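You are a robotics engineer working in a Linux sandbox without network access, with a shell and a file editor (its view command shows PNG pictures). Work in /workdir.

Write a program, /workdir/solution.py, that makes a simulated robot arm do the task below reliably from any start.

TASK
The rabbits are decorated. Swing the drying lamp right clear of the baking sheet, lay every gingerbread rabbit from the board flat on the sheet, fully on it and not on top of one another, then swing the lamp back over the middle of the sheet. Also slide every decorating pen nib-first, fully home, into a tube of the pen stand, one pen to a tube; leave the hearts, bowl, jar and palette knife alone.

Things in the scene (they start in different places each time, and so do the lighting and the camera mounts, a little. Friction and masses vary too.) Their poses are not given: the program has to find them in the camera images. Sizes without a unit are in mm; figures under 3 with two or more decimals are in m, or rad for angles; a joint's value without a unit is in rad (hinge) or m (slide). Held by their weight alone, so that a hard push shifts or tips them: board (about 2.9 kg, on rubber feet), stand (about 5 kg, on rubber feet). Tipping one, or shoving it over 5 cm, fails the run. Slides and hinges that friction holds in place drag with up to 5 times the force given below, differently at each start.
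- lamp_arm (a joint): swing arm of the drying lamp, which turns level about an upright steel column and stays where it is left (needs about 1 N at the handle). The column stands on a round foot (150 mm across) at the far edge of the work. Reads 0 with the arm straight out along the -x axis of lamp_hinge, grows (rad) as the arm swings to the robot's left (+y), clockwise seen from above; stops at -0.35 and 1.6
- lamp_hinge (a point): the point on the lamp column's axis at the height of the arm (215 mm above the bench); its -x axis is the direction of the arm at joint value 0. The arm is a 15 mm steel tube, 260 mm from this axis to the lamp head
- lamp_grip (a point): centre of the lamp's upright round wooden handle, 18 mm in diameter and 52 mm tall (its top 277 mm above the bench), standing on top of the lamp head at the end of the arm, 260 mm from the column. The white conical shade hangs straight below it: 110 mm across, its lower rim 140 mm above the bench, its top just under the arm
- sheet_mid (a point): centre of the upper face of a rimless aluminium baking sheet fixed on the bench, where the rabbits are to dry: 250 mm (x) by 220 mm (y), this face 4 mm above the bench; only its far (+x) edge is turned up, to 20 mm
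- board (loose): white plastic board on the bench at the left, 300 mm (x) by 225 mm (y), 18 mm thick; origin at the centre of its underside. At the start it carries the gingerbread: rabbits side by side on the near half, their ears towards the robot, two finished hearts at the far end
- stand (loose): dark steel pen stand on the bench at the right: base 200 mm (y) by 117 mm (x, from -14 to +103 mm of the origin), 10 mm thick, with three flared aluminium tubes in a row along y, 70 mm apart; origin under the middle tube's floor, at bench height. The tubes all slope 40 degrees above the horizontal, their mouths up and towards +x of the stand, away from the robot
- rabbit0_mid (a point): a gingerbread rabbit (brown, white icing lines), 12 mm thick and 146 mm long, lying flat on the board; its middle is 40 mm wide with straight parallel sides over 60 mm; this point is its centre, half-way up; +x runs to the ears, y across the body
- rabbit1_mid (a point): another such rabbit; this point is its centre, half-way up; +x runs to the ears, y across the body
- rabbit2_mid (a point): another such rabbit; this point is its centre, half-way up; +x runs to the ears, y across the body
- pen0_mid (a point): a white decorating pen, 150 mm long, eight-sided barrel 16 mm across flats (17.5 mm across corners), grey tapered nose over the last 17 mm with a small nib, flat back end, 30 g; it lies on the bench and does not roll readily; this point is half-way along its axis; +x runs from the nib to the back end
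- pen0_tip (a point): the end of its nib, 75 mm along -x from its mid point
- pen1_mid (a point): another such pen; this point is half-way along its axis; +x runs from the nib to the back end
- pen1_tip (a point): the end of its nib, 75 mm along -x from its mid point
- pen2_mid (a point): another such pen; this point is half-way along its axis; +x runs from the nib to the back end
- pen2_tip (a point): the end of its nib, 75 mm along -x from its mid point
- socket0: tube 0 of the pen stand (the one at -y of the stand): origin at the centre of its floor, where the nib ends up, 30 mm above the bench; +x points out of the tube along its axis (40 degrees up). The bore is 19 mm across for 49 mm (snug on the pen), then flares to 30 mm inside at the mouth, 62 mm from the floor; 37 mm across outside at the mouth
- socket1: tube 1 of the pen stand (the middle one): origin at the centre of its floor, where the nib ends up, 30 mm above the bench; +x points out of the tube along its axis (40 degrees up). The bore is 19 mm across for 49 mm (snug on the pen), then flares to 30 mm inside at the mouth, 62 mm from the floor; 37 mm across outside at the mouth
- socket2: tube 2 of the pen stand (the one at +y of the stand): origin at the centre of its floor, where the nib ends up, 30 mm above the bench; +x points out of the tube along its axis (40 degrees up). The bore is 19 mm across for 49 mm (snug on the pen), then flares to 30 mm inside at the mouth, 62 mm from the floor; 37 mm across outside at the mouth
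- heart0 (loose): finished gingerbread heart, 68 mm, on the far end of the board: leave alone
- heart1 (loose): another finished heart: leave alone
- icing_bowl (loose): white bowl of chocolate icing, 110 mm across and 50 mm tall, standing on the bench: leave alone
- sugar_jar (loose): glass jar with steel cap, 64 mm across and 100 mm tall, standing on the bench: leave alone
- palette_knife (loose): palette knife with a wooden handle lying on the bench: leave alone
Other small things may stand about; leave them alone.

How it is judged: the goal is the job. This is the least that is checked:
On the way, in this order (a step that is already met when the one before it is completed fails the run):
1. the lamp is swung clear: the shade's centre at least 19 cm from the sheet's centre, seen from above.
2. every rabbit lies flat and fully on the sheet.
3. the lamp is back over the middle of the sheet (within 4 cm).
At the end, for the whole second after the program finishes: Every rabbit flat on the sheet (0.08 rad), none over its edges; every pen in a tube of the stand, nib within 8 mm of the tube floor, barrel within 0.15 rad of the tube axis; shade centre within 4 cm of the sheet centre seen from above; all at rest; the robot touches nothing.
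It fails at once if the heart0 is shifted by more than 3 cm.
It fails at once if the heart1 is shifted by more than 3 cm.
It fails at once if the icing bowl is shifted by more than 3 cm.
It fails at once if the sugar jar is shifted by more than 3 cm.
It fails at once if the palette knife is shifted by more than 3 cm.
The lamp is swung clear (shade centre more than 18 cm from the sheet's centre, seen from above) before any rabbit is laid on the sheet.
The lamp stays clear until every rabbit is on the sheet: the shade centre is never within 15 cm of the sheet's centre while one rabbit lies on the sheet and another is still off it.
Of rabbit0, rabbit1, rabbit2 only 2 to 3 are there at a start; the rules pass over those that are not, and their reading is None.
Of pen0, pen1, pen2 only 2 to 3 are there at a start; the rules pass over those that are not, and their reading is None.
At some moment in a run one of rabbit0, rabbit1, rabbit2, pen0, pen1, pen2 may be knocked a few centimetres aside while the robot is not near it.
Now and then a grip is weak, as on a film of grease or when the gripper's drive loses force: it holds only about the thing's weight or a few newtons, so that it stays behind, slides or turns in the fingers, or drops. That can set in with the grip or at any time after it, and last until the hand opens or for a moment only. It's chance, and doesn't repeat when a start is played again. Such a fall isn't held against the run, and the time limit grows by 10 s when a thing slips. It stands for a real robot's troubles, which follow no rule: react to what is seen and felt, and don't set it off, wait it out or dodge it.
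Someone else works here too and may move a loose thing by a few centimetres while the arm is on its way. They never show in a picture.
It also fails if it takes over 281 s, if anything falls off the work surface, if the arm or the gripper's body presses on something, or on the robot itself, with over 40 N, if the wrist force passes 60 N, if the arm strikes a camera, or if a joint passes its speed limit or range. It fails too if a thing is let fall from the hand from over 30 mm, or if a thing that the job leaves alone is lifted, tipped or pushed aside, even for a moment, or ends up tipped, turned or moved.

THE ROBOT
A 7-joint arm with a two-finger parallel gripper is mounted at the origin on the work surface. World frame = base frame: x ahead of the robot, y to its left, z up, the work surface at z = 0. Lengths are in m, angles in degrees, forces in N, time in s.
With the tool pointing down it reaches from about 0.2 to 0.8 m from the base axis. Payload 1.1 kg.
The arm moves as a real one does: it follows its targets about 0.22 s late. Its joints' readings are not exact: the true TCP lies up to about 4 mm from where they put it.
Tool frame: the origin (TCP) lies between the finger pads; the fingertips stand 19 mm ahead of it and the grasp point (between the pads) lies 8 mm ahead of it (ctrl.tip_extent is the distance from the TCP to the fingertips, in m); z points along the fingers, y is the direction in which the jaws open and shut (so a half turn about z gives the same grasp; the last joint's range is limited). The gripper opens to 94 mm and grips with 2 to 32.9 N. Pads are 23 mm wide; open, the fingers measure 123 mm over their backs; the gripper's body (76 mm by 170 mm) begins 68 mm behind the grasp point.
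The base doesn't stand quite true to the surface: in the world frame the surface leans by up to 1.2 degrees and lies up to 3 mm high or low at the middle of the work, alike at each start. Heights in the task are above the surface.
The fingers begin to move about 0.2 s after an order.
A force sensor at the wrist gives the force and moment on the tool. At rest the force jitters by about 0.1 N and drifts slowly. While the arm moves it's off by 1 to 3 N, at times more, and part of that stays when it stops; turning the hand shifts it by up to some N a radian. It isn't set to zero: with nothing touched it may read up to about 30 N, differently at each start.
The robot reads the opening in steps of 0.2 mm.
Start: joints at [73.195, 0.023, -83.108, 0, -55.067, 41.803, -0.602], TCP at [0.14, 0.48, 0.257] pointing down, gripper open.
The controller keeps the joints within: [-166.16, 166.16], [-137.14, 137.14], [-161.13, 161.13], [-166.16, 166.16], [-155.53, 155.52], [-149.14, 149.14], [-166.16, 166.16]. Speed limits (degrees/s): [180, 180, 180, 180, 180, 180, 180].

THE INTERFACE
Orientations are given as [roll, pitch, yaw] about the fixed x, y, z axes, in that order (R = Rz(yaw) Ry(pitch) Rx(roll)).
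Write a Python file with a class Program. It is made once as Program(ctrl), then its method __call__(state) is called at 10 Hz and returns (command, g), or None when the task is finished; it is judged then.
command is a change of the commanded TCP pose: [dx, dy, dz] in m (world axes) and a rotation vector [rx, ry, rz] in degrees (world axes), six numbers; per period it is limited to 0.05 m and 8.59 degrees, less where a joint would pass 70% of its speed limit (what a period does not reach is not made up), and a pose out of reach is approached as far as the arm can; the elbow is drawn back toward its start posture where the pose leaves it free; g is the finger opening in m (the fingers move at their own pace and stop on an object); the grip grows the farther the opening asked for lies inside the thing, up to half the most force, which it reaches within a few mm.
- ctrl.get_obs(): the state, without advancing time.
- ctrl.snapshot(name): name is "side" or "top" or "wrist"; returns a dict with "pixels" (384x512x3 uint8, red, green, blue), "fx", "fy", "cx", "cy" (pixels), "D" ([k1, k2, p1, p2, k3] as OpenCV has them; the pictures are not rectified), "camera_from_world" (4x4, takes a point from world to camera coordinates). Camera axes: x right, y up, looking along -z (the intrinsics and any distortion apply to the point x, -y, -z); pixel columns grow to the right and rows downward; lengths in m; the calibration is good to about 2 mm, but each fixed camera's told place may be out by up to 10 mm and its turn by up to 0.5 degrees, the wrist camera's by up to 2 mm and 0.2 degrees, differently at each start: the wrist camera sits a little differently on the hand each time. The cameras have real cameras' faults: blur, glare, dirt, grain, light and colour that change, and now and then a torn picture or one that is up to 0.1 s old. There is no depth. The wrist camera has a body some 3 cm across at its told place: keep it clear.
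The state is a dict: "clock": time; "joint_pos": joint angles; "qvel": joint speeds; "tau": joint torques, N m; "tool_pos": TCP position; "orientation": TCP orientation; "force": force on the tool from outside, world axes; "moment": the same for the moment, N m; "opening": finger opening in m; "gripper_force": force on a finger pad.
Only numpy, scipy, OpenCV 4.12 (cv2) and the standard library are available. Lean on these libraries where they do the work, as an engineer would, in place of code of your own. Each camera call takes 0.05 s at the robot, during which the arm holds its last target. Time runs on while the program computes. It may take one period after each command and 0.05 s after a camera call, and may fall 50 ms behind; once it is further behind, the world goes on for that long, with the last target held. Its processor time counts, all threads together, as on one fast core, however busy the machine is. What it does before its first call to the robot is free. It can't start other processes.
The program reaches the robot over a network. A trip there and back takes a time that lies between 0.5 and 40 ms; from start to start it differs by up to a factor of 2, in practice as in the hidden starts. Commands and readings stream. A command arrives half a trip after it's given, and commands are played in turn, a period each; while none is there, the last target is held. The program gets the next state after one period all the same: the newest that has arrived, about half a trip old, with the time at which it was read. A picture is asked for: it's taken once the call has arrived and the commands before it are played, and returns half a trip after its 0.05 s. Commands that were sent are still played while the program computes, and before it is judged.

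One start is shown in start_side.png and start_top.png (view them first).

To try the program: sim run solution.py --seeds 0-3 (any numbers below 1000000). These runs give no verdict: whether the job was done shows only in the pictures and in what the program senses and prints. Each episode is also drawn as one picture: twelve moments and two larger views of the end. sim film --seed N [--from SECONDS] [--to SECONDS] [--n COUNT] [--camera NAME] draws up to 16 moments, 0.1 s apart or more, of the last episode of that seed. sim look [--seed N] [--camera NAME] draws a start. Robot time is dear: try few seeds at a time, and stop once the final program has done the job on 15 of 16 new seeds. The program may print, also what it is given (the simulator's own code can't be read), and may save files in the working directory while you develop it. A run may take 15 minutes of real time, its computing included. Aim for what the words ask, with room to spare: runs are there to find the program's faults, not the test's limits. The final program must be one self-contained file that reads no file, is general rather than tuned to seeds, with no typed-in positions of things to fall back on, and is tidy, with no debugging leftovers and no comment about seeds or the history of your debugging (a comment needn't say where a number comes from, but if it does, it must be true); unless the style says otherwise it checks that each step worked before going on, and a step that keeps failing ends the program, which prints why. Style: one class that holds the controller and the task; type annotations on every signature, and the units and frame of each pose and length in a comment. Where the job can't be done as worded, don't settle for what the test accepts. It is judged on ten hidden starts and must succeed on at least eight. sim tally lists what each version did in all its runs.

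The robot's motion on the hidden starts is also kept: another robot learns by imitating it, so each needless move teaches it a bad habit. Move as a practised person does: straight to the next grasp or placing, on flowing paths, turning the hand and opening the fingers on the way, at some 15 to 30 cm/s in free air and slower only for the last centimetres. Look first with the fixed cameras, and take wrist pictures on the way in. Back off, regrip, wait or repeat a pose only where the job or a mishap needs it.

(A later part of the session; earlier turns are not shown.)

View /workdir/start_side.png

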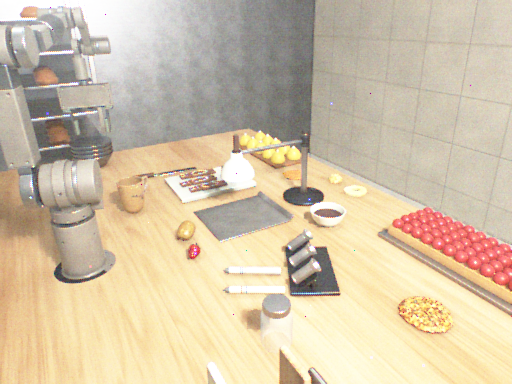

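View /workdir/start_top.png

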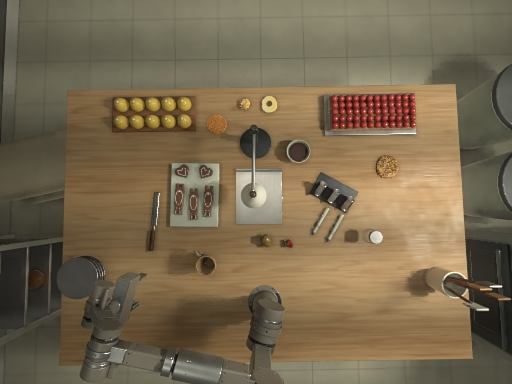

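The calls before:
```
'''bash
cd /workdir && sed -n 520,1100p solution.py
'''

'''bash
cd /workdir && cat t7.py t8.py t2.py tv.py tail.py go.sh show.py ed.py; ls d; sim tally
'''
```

```text
        self.mount = np.eye(4)              # takes the hand frame to the wrist camera's, m
        self.sheet = self.board = self.stand = self.lamp = self.jar = np.zeros(5)   # poses
        self.rabbits: list[Array] = []      # poses of the rabbits still to be laid
        self.pens: list[Array] = []         # poses of the pens still to be stowed
        self.rabbit_count = self.pen_count = 0  # 0 until the wrist camera has counted them
        self.laid: list[Array] = []         # poses of the rabbits on the sheet
        self.filled: list[float] = []       # y (m, stand's frame) of the tubes that hold a pen
        self.stand_fixed = False            # whether the stand's pose is fit to insert by
        self.exit: list[Leg] = []           # way clear of the thing last let go of

    def __call__(self, state: dict[str, Any]) -> Optional[Order]:
        self.state = state
        if self.steps is None:
            self.steps = self.run()
        try:
            return next(self.steps, None)
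        except RuntimeError as reason:
            print(f"Stopped at {state['clock']:.1f} s: {reason}")
            return None

    def run(self) -> Steps:
        """The whole job. The pens are stowed while the lamp is out of the way."""
        self.survey()
        yield self.command(self.target, self.hand_frame())
        yield from self.sight_lamp()
        clear_yaw = self.clear_yaw()
        yield from self.swing_lamp(clear_yaw)
        for attempt in range(TRIES):
            yield from self.lay_rabbits()
            yield from self.stow_pens()
            yield from self.reach_lamp()
            if attempt == 0 and not self.all_in_place():
                self.exit = self.way_off_lamp()
                continue
            before = self.sheet_from_side()
            yield from self.swing_lamp(self.middle_yaw())
            yield from self.move([])
            yield from self.settle()
            if self.undisturbed(before):
                print(f"Done: {len(self.laid)} rabbits laid, {len(self.filled)} pens stowed.")
                return
            if attempt < TRIES - 1:
                self.note("something moved on the sheet")
                yield from self.swing_lamp(clear_yaw)
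                self.laid = []
        raise RuntimeError("the rabbits do not stay in place")

    def note(self, text: str) -> None:
        """Reports a mishap."""
        print(f"{self.state['clock']:.1f} s: {text}")

    # ------------------------------------------------------------------------------ the robot

    def hand_frame(self) -> Array:
        """Takes the hand frame to the bench frame (4x4, m), by the robot's latest reading."""
        turn = Rotation.from_euler("xyz", self.state["orientation"], degrees=True).as_matrix()
        frame = np.eye(4)
        frame[:3, :3] = turn * (-1.0, 1.0, -1.0)
        frame[:3, 3] = self.state["tool_pos"] + GRASP_AHEAD * turn[:, 2]
        return np.linalg.inv(BENCH) @ frame

    def hand(self) -> Array:
        """The hand's pose as read."""
        frame = self.hand_frame()
        yaw = self.target[3] + wrap(np.arctan2(-frame[0, 1], frame[1, 1]) - self.target[3])
        return np.r_[frame[:3, 3], yaw, np.arctan2(frame[2, 0], frame[2, 2])]

    def force(self) -> Array:
        """Wrist force reading, N in the bench frame; only its changes mean anything."""
        return self.state["force"] @ BENCH[:3, :3]

    def command(self, pose: Array, frame: Optional[Array] = None) -> Order:
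        """The order that takes the target, or else a hand frame (4x4, m), to a hand pose."""
        old_axes = axes(self.target) if frame is None else frame[:3, :3]
        old_place = self.target[:3] if frame is None else frame[:3, 3]
        shift = pose[:3] - old_place + GRASP_AHEAD * (axes(pose) - old_axes)[:, 2]
        turn = Rotation.from_matrix(axes(pose) @ old_axes.T).as_rotvec(degrees=True)
        self.target = pose.copy()
        return np.r_[BENCH[:3, :3] @ shift, BENCH[:3, :3] @ turn], self.opening

    def wait(self, periods: int) -> Steps:
        """Holds the target."""
        for _ in range(periods):
            yield self.command(self.target)

    def settle(self, lag: float = 0.003) -> Steps:
        """Waits until the hand is within `lag` (m) of its target."""
        for _ in range(6):
            if np.linalg.norm((self.hand() - self.target) * POSE_METRIC) < lag:
                return
            yield self.command(self.target)

    def move(self, legs: list[Leg], opening: Optional[float] = None,
             stop: Callable[[], bool] = lambda: False) -> Steps:
        """Follows the pending exit and the legs; gives False if `stop` cut the motion short.

        The fingers go to `opening` (m) on the way, once the exit is behind them.
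        """
        start, exit_legs, self.exit = self.target, self.exit, []
        clear = 0.8 * np.linalg.norm(exit_legs[0][0][:3] - start[:3]) if exit_legs else 0.0
        for pose in timetable(start, exit_legs + legs):
            if opening is not None and np.linalg.norm(self.hand()[:3] - start[:3]) >= clear:
                self.opening = opening
            yield self.command(pose)
            if stop():
                return False
        if opening is not None:
            self.opening = opening
        return True

    def lower(self, legs: list[Leg], opening: Optional[float] = None, limit: float = TOUCH,
              abort: Callable[[], bool] = lambda: False) -> Steps:
        """Moves along legs that end going down, but eases off when pressing with `limit` (N).

        Gives how far (m) above its goal the hand ended, or None if `abort` cut it short.
        """
        goal = legs[-1][0]
        free = [self.force()[2]]

        def pressing() -> bool:
            descending = self.hand()[2] > self.target[2]
            if descending and self.force()[2] - np.median(free[-6:]) > limit:
                return True
            free.append(self.force()[2])
            return False

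        touched = not (yield from self.move(legs, opening, lambda: abort() or pressing()))
        if touched and abort():
            return None
        for _ in range(2):
            if not touched:
                yield self.command(goal)
                touched = pressing()
        if touched:
            yield self.command(np.r_[self.target[:2], self.hand()[2] + 0.001, self.target[3:]])
        return float(self.target[2] - goal[2])

    def grip(self, width: float, squeeze: float = 0.012) -> Steps:
        """Closes the fingers by `squeeze` (m) on a thing `width` (m) wide; gives if they hold it."""
        self.opening = width - squeeze
        yield from self.wait(2)
        for _ in range(8):
            before = self.state["opening"]
            yield from self.wait(1)
            if self.state["opening"] < width + 0.003 and before - self.state["opening"] < 0.003:
                break
        return self.holding() and abs(self.state["opening"] - width) < 0.005

    def holding(self) -> bool:
        """Whether something keeps the fingers from closing as far as they were told to."""
        return self.state["opening"] > self.opening + 0.0004

    def loosening(self, start: Array) -> bool:
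        """Whether the grip has gone weak with the hand still close over the pose it gripped at."""
        return self.state["gripper_force"] < WEAK_GRIP and apart(self.hand(), start) < 0.015

    def release(self, opening: float, exit_legs: list[Leg]) -> Steps:
        """Opens the fingers to `opening` (m); the next move starts along `exit_legs`."""
        self.opening = opening
        yield from self.wait(2)
        self.exit = exit_legs

    def picture(self, camera: str) -> Shot:
        """A picture, for use in the bench frame."""
        snapshot = self.ctrl.snapshot(camera)
        shot = develop(snapshot, HAND_ROW if camera == "wrist" else len(snapshot["pixels"]))
        return viewed(shot, snapshot["camera_from_world"] @ BENCH)

    # -------------------------------------------------------------------------------- looking

    def survey(self) -> None:
        """Finds everything roughly in the top camera's picture."""
        self.target = self.hand()
        self.mount = self.picture("wrist")["view"] @ self.hand_frame()
        for _ in range(TRIES):
            shot = self.picture("top")
            self.sheet = self.find_large(shot, sheet_outline, (0.5, 0.0), 0.0, 0.25)
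            self.board = self.find_large(shot, board_outline, self.sheet[:2] + (0, 0.3), 0.0, 0.25)
            beside = self.sheet[:2] - (0, 0.35)
            self.stand = self.find_large(shot, stand_outline, beside, bearing(beside), 0.7)
            foot = search(shot, foot_outline, shifted(self.sheet, LAMP_ARM), 0.1, np.zeros(1), 0.004)
            self.lamp = self.find_lamp(shot, refine(shot, foot_outline, foot[0], LEVEL, (2,)),
                                       np.arange(-1.0, 0.5, 0.025))
            self.jar = self.find_large(shot, jar_outline, shifted(self.stand, y=-0.2)[:2], 0.0, 0.01)
            self.rabbits = self.find_rabbits(shot, self.board, 0.15, NEAR_YAWS)
            self.pens = self.find_pens(shot, shifted(self.stand, -0.1), 0.16, NEAR_YAWS)
            things = ((sheet_outline, self.sheet), (board_outline, self.board),
                      (stand_outline, self.stand), (lamp_outline, self.lamp))
            if self.rabbits and self.pens and min(support(shot, *t) for t in things) > 0.5:
                return
        raise RuntimeError("the top camera does not show the sheet, board, lamp, stand and parts")

    @staticmethod
    def find_large(shot: Shot, outline: Outline, around: Array, yaw: float, swing: float) -> Array:
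        """Pose of a large thing within 0.2 m of `around` (m, bench x, y) and `swing` of `yaw`."""
        yaws = yaw + np.arange(-swing, swing, 0.07)
        rough = search(shot, outline, np.r_[around, 0.0], 0.2, yaws, 0.006)[0]
        return refine(shot, outline, rough, LEVEL, (2, 2))

    @staticmethod
    def find_lamp(shot: Shot, foot: Array, yaws: Array) -> Array:
        """The lamp's pose, given its foot's and the yaws that it may have."""
        poses = [np.r_[foot[:3], yaw, 0.0] for yaw in yaws]
        best = max(poses, key=lambda pose: support(shot, head_outline, pose))
        return refine(shot, lamp_outline, best, LEVEL, (2, 2))

    def floor(self, place: Array) -> float:
        """Height (m, bench frame) of whatever surface lies under a place."""
        for pose, half, top in ((self.board, BOARD_HALF, BOARD_TOP), (self.sheet, SHEET_HALF, SHEET_TOP),
                                (shifted(self.stand, STAND_MIDDLE), STAND_HALF, STAND_TOP)):
            if (np.abs(to_local(pose, place[:3])[:2]) < half).all():
                return pose[2] + top
        return min((self.board, self.sheet, self.stand), key=lambda pose: apart(pose, place))[2]

    def resting(self, shot: Shot, pose: Array, height: float) -> Array:
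        """A pose moved along its line of sight to `height` (m) above the surface under it."""
        sight = pose[:3] - shot["eye"]
        return np.r_[pose[:3] + sight * (self.floor(pose) + height - pose[2]) / sight[2], pose[3:]]

    def find_rabbits(self, shot: Shot, around: Array, reach: float, yaws: Array) -> list[Array]:
        """Poses of rabbits within `reach` (m) of a pose, their bodies at `yaws` to its x axis."""
        centre = np.r_[around[:2], self.floor(around) + RABBIT_THICK / 2]
        rough = search(shot, rabbit_outline, centre, reach, around[3] + np.pi + yaws, 0.003, 12)
        poses = []
        for pose in separate(rough, RABBIT_WIDTH)[:4]:
            pose = self.resting(shot, pose, RABBIT_THICK / 2)
            pose = search(shot, rabbit_outline, pose, 0.008, pose[3] + np.linspace(-0.075, 0.075, 7), 0.002)[0]
            poses.append(refine(shot, rabbit_outline, pose, LEVEL, (3, 2)))
        rated = [(support(shot, rabbit_outline, pose), pose) for pose in poses]
        return separate(best_first(rated, 0.55), RABBIT_WIDTH)[:3]

    def find_pens(self, shot: Shot, around: Array, reach: float, yaws: Array) -> list[Array]:
        """Poses of loose pens within `reach` (m) of a pose, lying at `yaws` to its x axis."""
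        centre = np.r_[around[:2], self.stand[2] + PEN_WIDTH / 2]
        rated = []
        for pose in search(shot, pen_outline, centre, reach, around[3] + yaws, 0.003, 8):
            pose = facing(refine(shot, pen_outline, pose, LEVEL, (4, 2)), bearing(pose))
            forwards, merit = slide_pen(shot, pose)
            backwards, back_merit = slide_pen(shot, pose + [0, 0, 0, np.pi, 0])
            pose = backwards if back_merit > merit + 0.08 else forwards
            if support(shot, pen_outline, pose) > 0.5:
                rated.append((max(merit, back_merit), self.resting(shot, pose, PEN_WIDTH / 2)))
        stowed = [self.stowed_as_lying(shot, tube) for tube in self.filled]
        poses = separate(stowed + best_first(rated, PEN_MERIT), PEN_WIDTH)[len(stowed):3]
        return [refine(shot, pen_outline, pose, LEVEL, (2,)) for pose in poses]

    def stowed_as_lying(self, shot: Shot, tube: float) -> Array:
        """Pose of a lying pen that would look like the one in the tube at y = `tube` (m)."""
        mouth, end = (self.resting(shot, shifted(self.in_tube(tube, 0.0), x), PEN_WIDTH / 2)
                      for x in (TUBE_LENGTH - PEN_HALF, PEN_HALF))
        return np.r_[(mouth[:3] + end[:3]) / 2, bearing(end - mouth), 0.0]

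    def look(self, view: Array, opening: Optional[float] = None, lag: float = 0.005) -> Steps:
        """Moves to a hand pose and gives the wrist picture taken within `lag` (m) of it."""
        yield from self.move([(view, FAST, 0.0)], opening)
        yield from self.settle(lag)
        return self.picture("wrist")

    def all_in_place(self) -> bool:
        """Checks rabbits and pens in the top picture, and forgets those not seen in place."""
        for _ in range(2):
            shot = self.picture("top")
            sheet = locate(shot, sheet_outline, self.sheet, 0.03, LEVEL)
            error = np.eye(4)
            error[:3, 3] = sheet[:3] - self.sheet[:3]
            shot = viewed(shot, shot["view"] @ error)
            rabbits = self.find_rabbits(shot, self.sheet, 0.1, np.linspace(-0.3, 0.3, 7))
            rabbits_stay = self.all_on_sheet(rabbits, 0.008)
            self.stand = locate(shot, stand_outline, self.stand, 0.05, LEVEL)
            filled = [tube for tube in self.filled if self.occupied(shot, tube)]
            if rabbits_stay and filled == self.filled:
                return True
        self.note("a pen is not seen in its tube" if rabbits_stay else "a rabbit is out of place")
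        self.laid = self.laid if rabbits_stay else []
        self.filled, self.stand_fixed = filled, False
        return False

    def sheet_from_side(self) -> Array:
        """Plan view of the redness of the sheet and what is on it, from the side camera."""
        x, y = np.meshgrid(np.arange(-0.12, 0.12, 0.004), np.arange(-0.10, 0.10, 0.004))
< truncated lines 281-317 >
... + error, self.jar + error
                self.rabbits = [pose + error for pose in self.rabbits]
                self.pens = [pose + error for pose in self.pens]
                return
        raise RuntimeError("the wrist camera does not show the sheet and the lamp")

    def reach_lamp(self) -> Steps:
        """Rises from the bench, comes in over the lamp and puts the open fingers round its handle."""
        handle = self.handle(self.lamp[3])
        above = raised(handle, 0.06)
        midway = np.r_[(self.target[:2] + above[:2]) / 2, above[2], (self.target[3:] + above[3:]) / 2]
        yield from self.lower([(midway, FAST, 0.2), (above, FAST, 0.05), (handle, BRISK, 0.0)],
                              HANDLE_OPENING, BUMP / 2)

    def way_off_lamp(self) -> list[Leg]:
        """Legs that take the open fingers up off the handle and, if it is swung out, past the shade."""
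        above = raised(self.handle(self.lamp[3]), 0.055)
        if abs(self.lamp[3] - self.middle_yaw()) < 0.5:
            return [(above, BRISK, 0.0)]
        return [(above, BRISK, 0.015), (above + [-0.09, 0, 0, 0.3, 0], FAST, 0.06)]

    def swing_lamp(self, goal: float) -> Steps:
        """Takes the lamp by its handle to the yaw `goal`, and lets go."""
        for _ in range(TRIES):
            start = self.lamp[3]
            if not np.allclose(self.target, self.handle(start)):
                yield from self.lower([(self.handle(start), BRISK, 0.0)], HANDLE_OPENING, BUMP / 2)
            if (yield from self.grip(HANDLE_WIDTH, 0.0013)):
                zero = self.force()
                yaws = np.linspace(start, goal, 2 + int(abs(goal - start) / 0.12))[1:]
                yield from self.move([(self.handle(yaw), FAST, 0.02) for yaw in yaws],
                                     stop=lambda: np.linalg.norm(self.force() - zero) > 1.5 * BUMP)
                yield from self.settle(0.012)
            came = self.holding() and abs(self.state["opening"] - HANDLE_WIDTH) < 0.008
            self.lamp = np.r_[self.lamp[:3], self.target[3], 0.0]
            yield from self.release(HANDLE_OPENING, self.way_off_lamp())
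            if came and abs(self.lamp[3] - goal) < 0.08:
                return
            self.note("the lamp did not come all the way")
            shot = yield from self.look(shifted(self.handle((start + goal) / 2), -0.03, 0.0, 0.16))
            self.lamp = self.find_lamp(shot, self.lamp, self.middle_yaw() + np.arange(-1.7, 0.5, 0.008))
            self.exit = [(raised(self.handle(self.lamp[3]), 0.06), FAST, 0.02)]
        raise RuntimeError("the lamp cannot be swung")

    # ------------------------------------------------------------------------------- grasping

    def tall_things(self) -> Array:
        """Points (m, bench frame) on what the hand's body must keep clear of."""
        axis = np.outer(np.linspace(-PEN_HALF, PEN_HALF, 12), [1.0, 0.0, 0.0])
        pens = [to_bench(self.in_tube(tube, 0.0), axis + (0.0, y, z)) for tube in self.filled
                for y, z in ((0.0, PEN_RADIUS), (PEN_RADIUS, 0.0), (-PEN_RADIUS, 0.0))]
        jar = [footprint(raised(self.jar, -drop), jar_outline) for drop in (0.0, 0.03, 0.06)]
        return np.vstack([footprint(self.lamp, head_outline),
                          footprint(self.stand, stand_and_tubes_outline), *pens, *jar])

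    def grasps(self, thing: Array, offsets: tuple, pitches: tuple) -> list[Array]:
        """Hand poses at `offsets` (m) along a lying thing's pose, at those pitches and in reach."""
        yaw = bearing(thing) + wrap(thing[3] - bearing(thing))
        if abs(yaw - bearing(thing)) > WRIST_TURN:
            return []
        tips = self.floor(thing) + TIP_GAP
        return [np.r_[shifted(thing, offset)[:2],
                      tips + TIP_AHEAD * np.cos(pitch) + 0.8 * PAD_HALF * abs(np.sin(pitch)), yaw, pitch]
                for pitch in pitches for offset in offsets]

    def plan_grasp(self, hands: list[Array], width: float, beside: Array) -> Grasp:
        """The first of the hand poses with ample room round a thing `width` (m) wide, or the best.

        `beside` are points (m, bench frame) on whatever a finger must not come down on.
        """
        best, tall = (self.target, WIDE_OPEN, -1.0), self.tall_things()
        for hand in hands:
            room = side_room(np.r_[hand[:4], 0.0], width, beside) - FINGER_THICK
            play = np.clip(room / 2, 0.0015, 0.008)
            spare = min(room.min(), clearance(hand, tall) - 0.006)
            if spare > best[2]:
                best = (shifted(hand, y=(play[0] - play[1]) / 2), width + play.sum(), spare)
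            if spare > 0.008:
                break
        return best

    @staticmethod
    def easiest(plans: list[Grasp]) -> int:
        """Index of the first plan with fair room, or else of the one with the most."""
        return int(np.argmax([min(spare, 0.006) for _, _, spare in plans]))

    def pick(self, hand: Array, opening: float, width: float, careful: bool) -> Steps:
        """Comes down to a hand pose and grips a thing `width` (m) wide; gives if it is held.

        After a mishap the thing may lie higher than it seems, so a `careful` hand slows early.
        """
        legs = [(raised(hand, 0.055), FAST, 0.03), (raised(hand, 0.012), BRISK, 0.0)]
        if careful:
            legs = [(raised(hand, 0.09), FAST, 0.02), (raised(hand, 0.012), 2 * SLOW, 0.0)]
        short = yield from self.lower(legs + [(hand, SLOW, 0.0)], opening)
        if short < 0.007 and (yield from self.grip(width)):
            return True
        self.note("the grasp missed" if short < 0.007 else "a finger came down on something")
        yield from self.release(opening, [(raised(self.target, 0.04), BRISK, 0.02)])
        return False

    def carry(self, place: Array, height: float) -> Steps:
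        """Carries the held thing at `height` (m, bench frame) to a hand pose, coming down on it.

        Gives how far (m) above that pose the hand ended, or None if the grip slipped.
        """
        start = self.target
        legs = [(np.r_[start[:2], height, start[3:]], BRISK, 0.02),
                (np.r_[place[:2], height - 0.005, place[3:]], FAST, 0.025),
                (raised(place, 0.008), BRISK, 0.0), (place, SLOW, 0.0)]
        return (yield from self.lower(legs, abort=lambda: not self.holding() or self.loosening(start)))

    def put_back(self, hand: Array, opening: float, height: float) -> Steps:
        """Lays what is still held back at the hand pose where it was grasped, by way of `height` (m).

        Gives whether the thing ended up close to that place.
        """
        legs = [(raised(hand, 0.012), BRISK / 2, 0.0), (hand, SLOW, 0.0)]
        if apart(self.hand(), hand) > 0.04:
            legs = [(np.r_[pose[:2], height, pose[3:]], FAST, 0.04) for pose in (self.target, hand)] + legs
        elif self.hand()[2] < hand[2] + 0.012:
            legs = [(raised(hand, 0.003), BRISK, 0.0), (hand, SLOW, 0.0)]
        if self.holding():
            yield from self.lower(legs, limit=BUMP / 2, abort=lambda: not self.holding())
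        if self.holding():
            yield from self.release(opening, [(raised(self.target, 0.04), BRISK, 0.02)])
        return apart(self.hand(), hand) < 0.04

    def regrip(self, hand: Array, opening: float, width: float) -> Steps:
        """Sets a slipping thing down and grips it afresh, if it has hardly left the hand pose.

        Gives whether the thing, `width` (m) wide, is held again.
        """
        if not self.holding() or apart(self.hand(), hand) > 0.04:
            return False
        yield from self.put_back(hand, opening, hand[2])
        if not self.exit:
            return False
        self.exit = []
        yield from self.wait(2)
        return (yield from self.grip(width))

    def drag_aside(self, things: list[Array], besides: list[Array], width: float, thick: float) -> Steps:
        """Presses on one of some crowded things and drags it sideways to make room for a finger.

        The things are `width` by `thick` (m); `besides` holds each one's neighbours' points.
        """
        options = []
        for thing, beside in zip(things, besides):
            hand = facing(thing, bearing(thing))
            room = side_room(hand, width, beside)
            side = 1.0 if room[0] > room[1] else -1.0
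            travel = np.clip(FINGER_THICK + 0.012 - room.min(), 0.008, max(room.max(), 0.008))
            falls = self.floor(shifted(hand, y=side * (travel + 0.01))) < self.floor(hand) - 0.008
            hand = shifted(hand, y=side * max(0.0, FINGER_THICK - width / 2))
            hand[2] = self.floor(thing) + thick + TIP_AHEAD
            ends = (hand, shifted(hand, y=side * travel))
            if min(clearance(pose, self.tall_things()) for pose in ends) > 0.006:
                options.append((min(room.max(), 0.06) - 0.05 * falls, *ends))
        if not options:
            raise RuntimeError("a part lies where the hand cannot get at it")
        _, start, end = max(options, key=lambda option: option[0])
        self.note("dragging a part clear of its neighbour")
        yield from self.move([(raised(start, 0.06), FAST, 0.03), (raised(start, 0.02), BRISK, 0.0)], 0.0)
        yield from self.settle()
        zero = self.force()
        yield from self.lower([(raised(start, -0.004), SLOW / 2, 0.0)], limit=TOUCH / 2)
        start[2] = end[2] = self.hand()[2] - 0.0025
        yield from self.move([(start, SLOW, 0.0), (end, SLOW, 0.0)],
                             stop=lambda: np.linalg.norm((self.force() - zero)[:2]) > BUMP)
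        yield from self.wait(2)
        self.exit = [(raised(self.target, 0.04), BRISK, 0.02)]

    # ---------------------------------------------------------------------------- the rabbits

    def slots(self) -> list[Array]:
        """Poses for the rabbits' middles on the sheet, the one farthest from the board first."""
        row = (-0.066, 0.0, 0.066) if self.rabbit_count == 3 else (-0.04, 0.04)
        return [shifted(self.sheet, 0.0, y, SHEET_TOP + RABBIT_THICK / 2) for y in row]

    def on_sheet(self, rabbit: Array, margin: float) -> bool:
        """Whether a rabbit's pose is fully on the sheet, `margin` (m) from its edges."""
        points = to_local(self.sheet, footprint(rabbit, rabbit_outline))
        return bool((np.abs(points[:, :2]) < SHEET_HALF - margin).all())

    def all_on_sheet(self, rabbits: list[Array], margin: float) -> bool:
        """Whether the poses are all the rabbits, on the sheet by `margin` (m) and none on another."""
        points = [to_local(a, footprint(b, rabbit_outline)) for a, b in permutations(rabbits, 2)]
        stacked = any((np.abs(p[:, :2]) < RABBIT_HALF - 0.008).all(axis=1).any() for p in points)
        return (len(rabbits) == self.rabbit_count and not stacked
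                and all(self.on_sheet(rabbit, margin) for rabbit in rabbits))

    def in_slot(self, rabbit: Array) -> bool:
        """Whether a rabbit's pose is fully on the sheet and leaves the other slots free."""
        points = footprint(rabbit, rabbit_outline)
        return self.on_sheet(rabbit, 0.008) and any(
            np.abs(to_local(slot, points)[:, 1]).max() < 0.029 for slot in self.slots())

    def lay_rabbits(self) -> Steps:
        """Lays rabbits until all are on the sheet."""
        failures = 0
        while len(self.laid) < max(self.rabbit_count, 1):
            if failures > 2 * TRIES:
                raise RuntimeError("a rabbit cannot be found or laid on the sheet")
            if self.rabbits:
                yield from self.sight_rabbits()
            if not self.rabbits:
                yield from self.search_rabbits()
            elif (yield from self.lay_rabbit(careful=failures > 1)):
                failures = 0
                continue
            failures += 1

    def sight_rabbits(self) -> Steps:
        """Comes in over the rabbit farthest right and fixes the board and the rabbits."""
        guess = min(self.rabbits, key=lambda pose: pose[1])
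        view = shifted(facing(guess, 0.0), -0.025, 0.0, 0.11)
        shot = yield from self.look(view, RABBIT_WIDTH + 0.016)
        board = refine(shot, board_outline, self.board, (0.002, 0.02, 0.005, 0.1, 0.0))
        if support(shot, board_outline, board) < 0.6:
            board = locate(shot, board_outline, self.board, 0.06, UPRIGHT)
        if support(shot, board_outline, board) > 0.6 and abs(board[2] - self.sheet[2]) < 0.005:
            self.board = board
        found = [pose for pose in self.find_rabbits(shot, facing(guess, guess[3] - np.pi), 0.16, NEAR_YAWS)
                 if all(apart(pose, other) > 0.015 for other in self.laid)]
        if not self.rabbit_count and len(found) >= len(self.rabbits):
            self.rabbit_count = len(found)
        self.rabbits = found if len(found) + len(self.laid) <= self.rabbit_count else []

    def search_rabbits(self) -> Steps:
        """Looks from high up for every rabbit on and around the board and the sheet."""
        centre = np.r_[(self.board[:3] + self.sheet[:3]) / 2, 0.0, 0.0]
        self.exit.append((np.r_[self.target[:2], 0.3, self.target[3:]], FAST, 0.15))
        shot = yield from self.look(shifted(centre, -0.08, 0.0, 0.36) + [0, 0, 0, 0, 0.1])
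        self.board = locate(shot, board_outline, self.board, 0.06, LEVEL)
        found = self.find_rabbits(shot, centre, 0.3, ALL_YAWS)
        self.rabbit_count = max(self.rabbit_count, len(found))
        self.sheet = refine(shot, sheet_outline, self.sheet, (0.002, 0.002, 0.0, 0.01, 0.0), (4, 2))
        done = self.all_on_sheet(found, 0.004)
        self.laid = [pose for pose in found if done or self.in_slot(pose)]
        self.rabbits = [pose for pose in found if not (done or self.in_slot(pose))]

    def beside_rabbit(self, rabbit: Array) -> Array:
        """Points (m, bench frame) on what may be in a finger's way next to a rabbit."""
        points = [footprint(other, rabbit_outline) for other in self.rabbits + self.laid
                  if other is not rabbit]
        if rabbit[2] < self.board[2] + BOARD_TOP:
            points.append(footprint(self.board, board_outline))
        return np.vstack(points + [footprint(self.stand, stand_outline)])

    def free_slot(self) -> Array:
        """The first slot with room for a rabbit and the fingers, or else the roomiest."""
        others = np.vstack([footprint(pose, rabbit_outline) for pose in self.rabbits + self.laid]
                           + [np.zeros((1, 3))])

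        def room(slot: Array) -> float:
            points = np.abs(to_local(slot, others))
            return points[points[:, 0] < RABBIT_HALF[0] + 0.005, 1].min(initial=0.037)

        return max(self.slots(), key=room)

    def lay_rabbit(self, careful: bool) -> Steps:
        """Moves one rabbit to a free slot on the sheet; gives whether it lies there."""
        self.rabbits.sort(key=lambda pose: pose[1])
        besides = [self.beside_rabbit(rabbit) for rabbit in self.rabbits]
```

```text
from t2 import *
import glob
for f in sorted(glob.glob('d/r*.pkl')+glob.glob('old/r*.pkl')):
  d=pickle.load(open(f,'rb'));print(f)
  for p in d['pics']:
    w=p['who'][:2]
    P,sh=load(p);t=time.time()
    if 'sight_rabbits' in w:
        g=min(P.rabbits,key=lambda q:q[1]);R=P.find_rabbits(sh,facing(g,g[3]-np.pi),.16,NEAR_YAWS)
    elif 'search_rabbits' in w:R=P.find_rabbits(sh,np.r_[(P.board[:3]+P.sheet[:3])/2,0,0],.3,ALL_YAWS)
    elif 'all_in_place' in w or 'recheck_rabbits' in w:R=P.find_rabbits(sh,P.sheet,.1,np.linspace(-.3,.3,7))
    else:continue
    print('  ',round(p['t'],1),w[1],len(P.rabbits),[(round(q[3],3),round(support(sh,rabbit_outline,q),2)) for q in R],round(time.time()-t,2))
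from t2 import *
ims=[]
for f,ts in (('d/r15199_22479.pkl',(10.1,53.8,67.6,61.5)),('d/r10748_22344.pkl',(46.9,))):
  d=pickle.load(open(f,'rb'))
  for t in ts:
    p=min(d['pics'],key=lambda p:abs(p['t']-t));P,sh=load(p)
    if t in(53.8,46.9):c,r,y=P.sheet+[0,0,.01,0,0],.1,np.linspace(-.3,.3,7)
    elif t==61.5:c,r,y=np.r_[(P.board[:3]+P.sheet[:3])/2,0,0]+[0,0,.006,0,0],.3,ALL_YAWS
    else:g=min(P.rabbits,key=lambda q:q[1]);c,r,y=facing(g,0),.16,NEAR_YAWS
    R=search(sh,rabbit_outline,c,r,c[3]+np.pi+y,.003,12);print(t);[print('  ',q) for q in R[:7]]
    x,yy=np.meshgrid(np.arange(.16,-.16,-.001),np.arange(.22,-.22,-.001),indexing='ij')
    px=project(sh,np.dstack([x+c[0],yy+c[1],0*x+c[2]]));pl=sample(sh['log'],px)
    a=pl@BROWN;b=pl@(1,-1,0);n=lambda a,k:np.dstack([np.clip((a-np.median(a))*k+128,0,255)]*3).astype(np.uint8)
    ims+=[sample(sh['pixels'],px)[...,::-1],n(a,200),n(b,300)]
tile(ims,3)
from tv import *
import sys,solution
class C:
    def snapshot(s,n):return s.d
def load(p):
    P=Program(C());P.ctrl.d=p['snap'];P.__dict__.update(pickle.loads(pickle.dumps(p['mem'])));P.holding=lambda:True
    return P,P.picture(p['cam'])
if __name__=='__main__':
  d=pickle.load(open(sys.argv[1],'rb'))
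  for p in d['pics']:
    P,sh=load(p)
    if p['who'][1] in('sight_pens','search_pens') and p['t']<62:
        t=time.time();a=locate(sh,stand_outline,P.stand,.06,UPRIGHT);b=refine(sh,stand_and_tubes_outline,a,UPRIGHT,(3,2));t=time.time()-t
        print(round(p['t'],1),a,b,round(support(sh,stand_and_tubes_outline,b),2),round(t,3))
        P.stand=b;P.filled=[]
        print('     ',[(q,round(slide_pen(sh,q)[1],2),round(support(sh,pen_outline,q),2)) for q in P.find_pens(sh,shifted(b,-.05),.25,ALL_YAWS[:32])])
        for y in TUBE_ROW:
            h=P.in_tube(y,0.);r=refine(sh,pen_tail_outline,h,IN_TUBE,(8,4,2));q,m=slide_pen(sh,r);print('        tube',y,to_local(h,q[:3]),q[3:]-h[3:],round(m,2),round(support(sh,pen_tail_outline,r),2))
    if p['who'][0]=='held_pen':print(round(p['t'],1),'held',P.held_pen(np.array([-.013,0,-.0055,0,0])))
    if p['who'][0]=='stow_pen':
        for y in TUBE_ROW:
            h=P.in_tube(y,0.);r=refine(sh,pen_tail_outline,h,IN_TUBE,(8,4,2));q,m=slide_pen(sh,r);print(round(p['t'],1),'tube',y,to_local(h,q[:3]),q[3:]-h[3:],round(m,2),round(support(sh,pen_tail_outline,r),2))
from solution import *
import pickle,time
np.set_printoptions(precision=4,suppress=True,linewidth=150)
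def draw(sh,items,k=2,crop=None):
    im=cv2.resize(sh['pixels'][...,::-1],None,fx=k,fy=k,interpolation=cv2.INTER_CUBIC)
    for o,p in items:
        pc=o(to_local(p,sh['eye']));uv=project(sh,to_bench(p,(pc[:,:3]+pc[:,3:6])/2))
        for u in uv: cv2.circle(im,tuple(np.rint(((u+.5)*k-.5)*8).astype(int)),5,(0,255,0),-1,cv2.LINE_AA,3)
    return im if crop is None else im[crop[0]*k:crop[1]*k,crop[2]*k:crop[3]*k]
def tile(im,n,f='d/a.png'):
    im=list(im)
    while len(im)%n:im.append(im[0]*0)
    cv2.imwrite(f,np.vstack([np.hstack(im[i:i+n]) for i in range(0,len(im),n)]))
if __name__=='__main__':
  ims=[]
  for i in range(8):
    t=time.time()
    sh=develop(pickle.load(open(f'd/s{i}.pkl','rb'))['top'],384);it=[]
    C=np.array([.5,0,0]);F=(.02,.02,0,.1,0)
    def f(name,o,c,r,yaws,cell,n):
        R=[refine(sh,o,p,F,(2,2)) for p in search(sh,o,np.array(c),r,yaws,cell,n)]
        print(i,name,[round(support(sh,o,p),2) for p in R],R[0]);it.extend((o,p) for p in R if support(sh,o,p)>.5);return R[0]
    sheet=f('sheet',sheet_outline,C,.35,np.arange(-.2,.21,.05),.006,2)
    board=f('board',board_outline,[.5,.35,0],.3,np.arange(-.2,.21,.05),.006,2)
    stand=f('stand',stand_outline,[.45,-.35,0],.3,np.arange(-1.4,.6,.08),.006,2)
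    foot=f('foot',foot_outline,sheet[:3]+[.26,0,0],.15,[0],.004,2)
    f('rab',rabbit_outline,board[:3]+[0,0,.024],.2,np.arange(0,6.28,.13),.004,5)
    f('pen',pen_outline,stand[:3]+[0,0,.008],.25,np.arange(0,6.28,.1),.004,5)
    ys=np.arange(-1.8,.6,.02);sc=[support(sh,lamp_outline,np.r_[foot[:3],y,0]) for y in ys]
    lamp=refine(sh,lamp_outline,np.r_[foot[:3],ys[np.argmax(sc)],0],F,(2,2));it.append((lamp_outline,lamp));print('lamp',lamp,max(sc),np.median(sc),apart(lamp,sheet),time.time()-t)
    ims.append(draw(sh,it,4,(115,260,150,380)))
  tile(ims,2)


import pickle as _pk, os as _os, time as _tm, inspect as _ins, traceback as _tb
_Base = Program
np.set_printoptions(precision=4, suppress=True, linewidth=200)
class _Ctrl:
    def __init__(s, c, o): s.c, s.o = c, o
    def snapshot(s, n):
        r = s.c.snapshot(n); o = s.o
        o._pics.append(dict(cam=n, snap=r, t=o.state['clock'], who=[f.function for f in _ins.stack(0)[1:8] if f.function != 'picture'], items=[], hand=o.hand(),
            mem={k: _pk.loads(_pk.dumps(getattr(o, k))) for k in 'sheet board stand lamp rabbits pens laid filled mount rabbit_count pen_count jar'.split()}))
        return r
    def get_obs(s): return s.c.get_obs()
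class Program(_Base):
    def __init__(s, c):
        s._pics, s._log, s._txt = [], [], []
        super().__init__(_Ctrl(c, s))
    def __call__(s, st):
        t = _tm.process_time()
        try: r = super().__call__(st)
        except Exception: print(_tb.format_exc()); r = None
        g = s.steps; names = []
        while g is not None and hasattr(g, 'gi_code'): names.append(g.gi_code.co_name); g = g.gi_yieldfrom
        s._log.append(dict(st=st, target=s.target.copy(), hand=s.hand(), g=s.opening, who=names, cpu=_tm.process_time() - t))
        if r is None:
            end = {n: s.ctrl.c.snapshot(n) for n in ('top', 'side')}
            name = f"d/r{abs(int(s._pics[1]['snap']['camera_from_world'][0,3]*1e6))}_{int(_tm.time())%100000}.pkl"
            _pk.dump(dict(pics=s._pics, log=s._log, txt=s._txt, end=end), open(name, 'wb')); print('LOG', name)
        return r
    def _p(s, *a): s._txt.append(f"{s.state['clock']:.1f} " + ' '.join(str(x) for x in a))
    def _add(s, o, p, hand=False): s._pics[-1]['items'].append((o.__name__, p, hand))
    def find_rabbits(s, sh, *a):
        r = super().find_rabbits(sh, *a); s._p('rabbits', [(p, round(support(sh, rabbit_outline, p), 2)) for p in r], 'board', s.board)
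        for p in r: s._add(rabbit_outline, p)
        s._add(board_outline, s.board); s._add(sheet_outline, s.sheet); return r
    def find_pens(s, sh, *a):
        r = super().find_pens(sh, *a); s._p('pens', [(p, round(slide_pen(sh, p)[1], 2)) for p in r])
        for p in r: s._add(pen_outline, p)
        return r
    def fix_stand(s, sh):
        r = super().fix_stand(sh); s._p('stand', r, s.stand, round(support(sh, stand_and_tubes_outline, s.stand), 2)); s._add(stand_and_tubes_outline, s.stand); return r
    def held_pen(s, h):
        r = super().held_pen(h); s._p('held', h, r)
        if r is not None: s._add(pen_outline, r, True)
        return r
    def picture(s, c):
        s._sh = super().picture(c); return s._sh
    def seated(s, t):
        r = super().seated(t); sh = s._sh; h = s.in_tube(t, 0.0); p, m = slide_pen(sh, refine(sh, pen_tail_outline, h, IN_TUBE, (8, 4, 2)))
        s._p('seated', r, to_local(h, p[:3]), round(m, 2)); s._add(pen_outline, p); return r
    def occupied(s, sh, t):
        p = refine(sh, stowed_outline, s.in_tube(t, 0.0), IN_TUBE, (4, 2)); s._p('occ', t, round(support(sh, stowed_outline, p), 2)); return super().occupied(sh, t)
    def undisturbed(s, b):
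        s._p('side', round((s.sheet_from_side() * b).mean(), 3)); return super().undisturbed(b)
    def swing_lamp(s, g):
        s._add(lamp_outline, s.lamp); s._add(sheet_outline, s.sheet); s._p('lamp', s.lamp, 'sheet', s.sheet, 'goal', g)
        yield from super().swing_lamp(g); s._add(lamp_outline, s.lamp)
    def plan_grasp(s, *a):
        r = super().plan_grasp(*a); s._p('plan', r[0], round(r[1], 4), round(r[2], 4)); return r
    def lower(s, *a, **k):
        r = yield from super().lower(*a, **k); s._p('lower', r); return r
    def insert(s, held, tube):
        r = yield from super().insert(held, tube); h = s.hand_for(s.in_tube(tube, 0.0), held)
        s._p('insert', r, 'offset', to_local(h, s.hand()[:3]), 'peakF', round(max(np.linalg.norm(l['st']['force'] - s._log[-22]['st']['force']) for l in s._log[-22:]), 1)); return r
cat solution.py tail.py $2 > dev.py; sim run dev.py --seeds $1
from tv import *
import sys,solution
d=pickle.load(open(sys.argv[1],'rb'))
if 't' in sys.argv[2]:print('\n'.join(d['txt']))
if 'l' in sys.argv[2]:
    a,b=map(float,sys.argv[3:5])
    for l in d['log']:
        st=l['st']
        if a<=st['clock']<=b:print(f"{st['clock']:.2f}",'/'.join(l['who'][-3:]),l['target'],((l['hand']-l['target'])[:3]*1e3).round(1),st['force'].round(1),round(l['g'],4),round(st['opening'],4),round(st['gripper_force'],1),round(l['cpu'],2))
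if 'p' in sys.argv[2]:
    ims=[];a,b=map(float,sys.argv[3:5]) if len(sys.argv)>3 else (0.05,999)
    for p in d['pics']:
        if not a<=p['t']<=b:continue
        hand=any(i[2] for i in p['items'])
        sh=viewed(p['snap'],p['mem']['mount'] if hand else p['snap']['camera_from_world']@BENCH)
        im=draw(sh,[(getattr(solution,o),q) for o,q,h in p['items']],1,(0,280,0,512)).copy()
        cv2.putText(im,f"{p['t']:.1f} {p['who'][0]} {p['who'][1]}",(2,275),0,.5,(0,255,255));ims.append(im)
    tile(ims,4)
s=open('solution.py').read()
def rep(a,b):
    global s
    assert s.count(a)==1,(s.count(a),a)
    s=s.replace(a,b)
def cut(a,b,new):
    global s
    i=s.index(a);j=s.index(b,i);s=s[:i]+new+s[j:]
def save():open('solution.py','w').write(s)
a.png
b.png
exp.pkl
r10748_22344.pkl
r15199_22479.pkl
r20329_22376.pkl
r7003_22409.pkl
s0.pkl
s1.pkl
s2.pkl
s3.pkl
s4.pkl
s5.pkl
s6.pkl
s7.pkl
side.png
top0.png
top1.png
w0.png
w1.png
w2.png
w3.png
w4.png
w5.png
w6.png
w7.png
version 1, cap.py: 8 runs, on seeds 0-7; peak wrist force 0 N, highest fall 0 mm, largest shift of a thing to be left alone 0 mm
version 2, exp.py: 1 runs, on seeds 3; peak wrist force 16 N, highest fall 0 mm, largest shift of a thing to be left alone 0 mm
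version 3, dev.py: 1 runs, on seeds 3; peak wrist force 49 N, highest fall 1 mm, largest shift of a thing to be left alone 0 mm
version 4, dev.py: 4 runs, on seeds 0-3; peak wrist force 21 N, highest fall 1 mm, largest shift of a thing to be left alone 0 mm
version 5, dev.py: 4 runs, on seeds 4-7; peak wrist force 19 N, highest fall 1 mm, largest shift of a thing to be left alone 0 mm
The program as it stands hasn't run.
```

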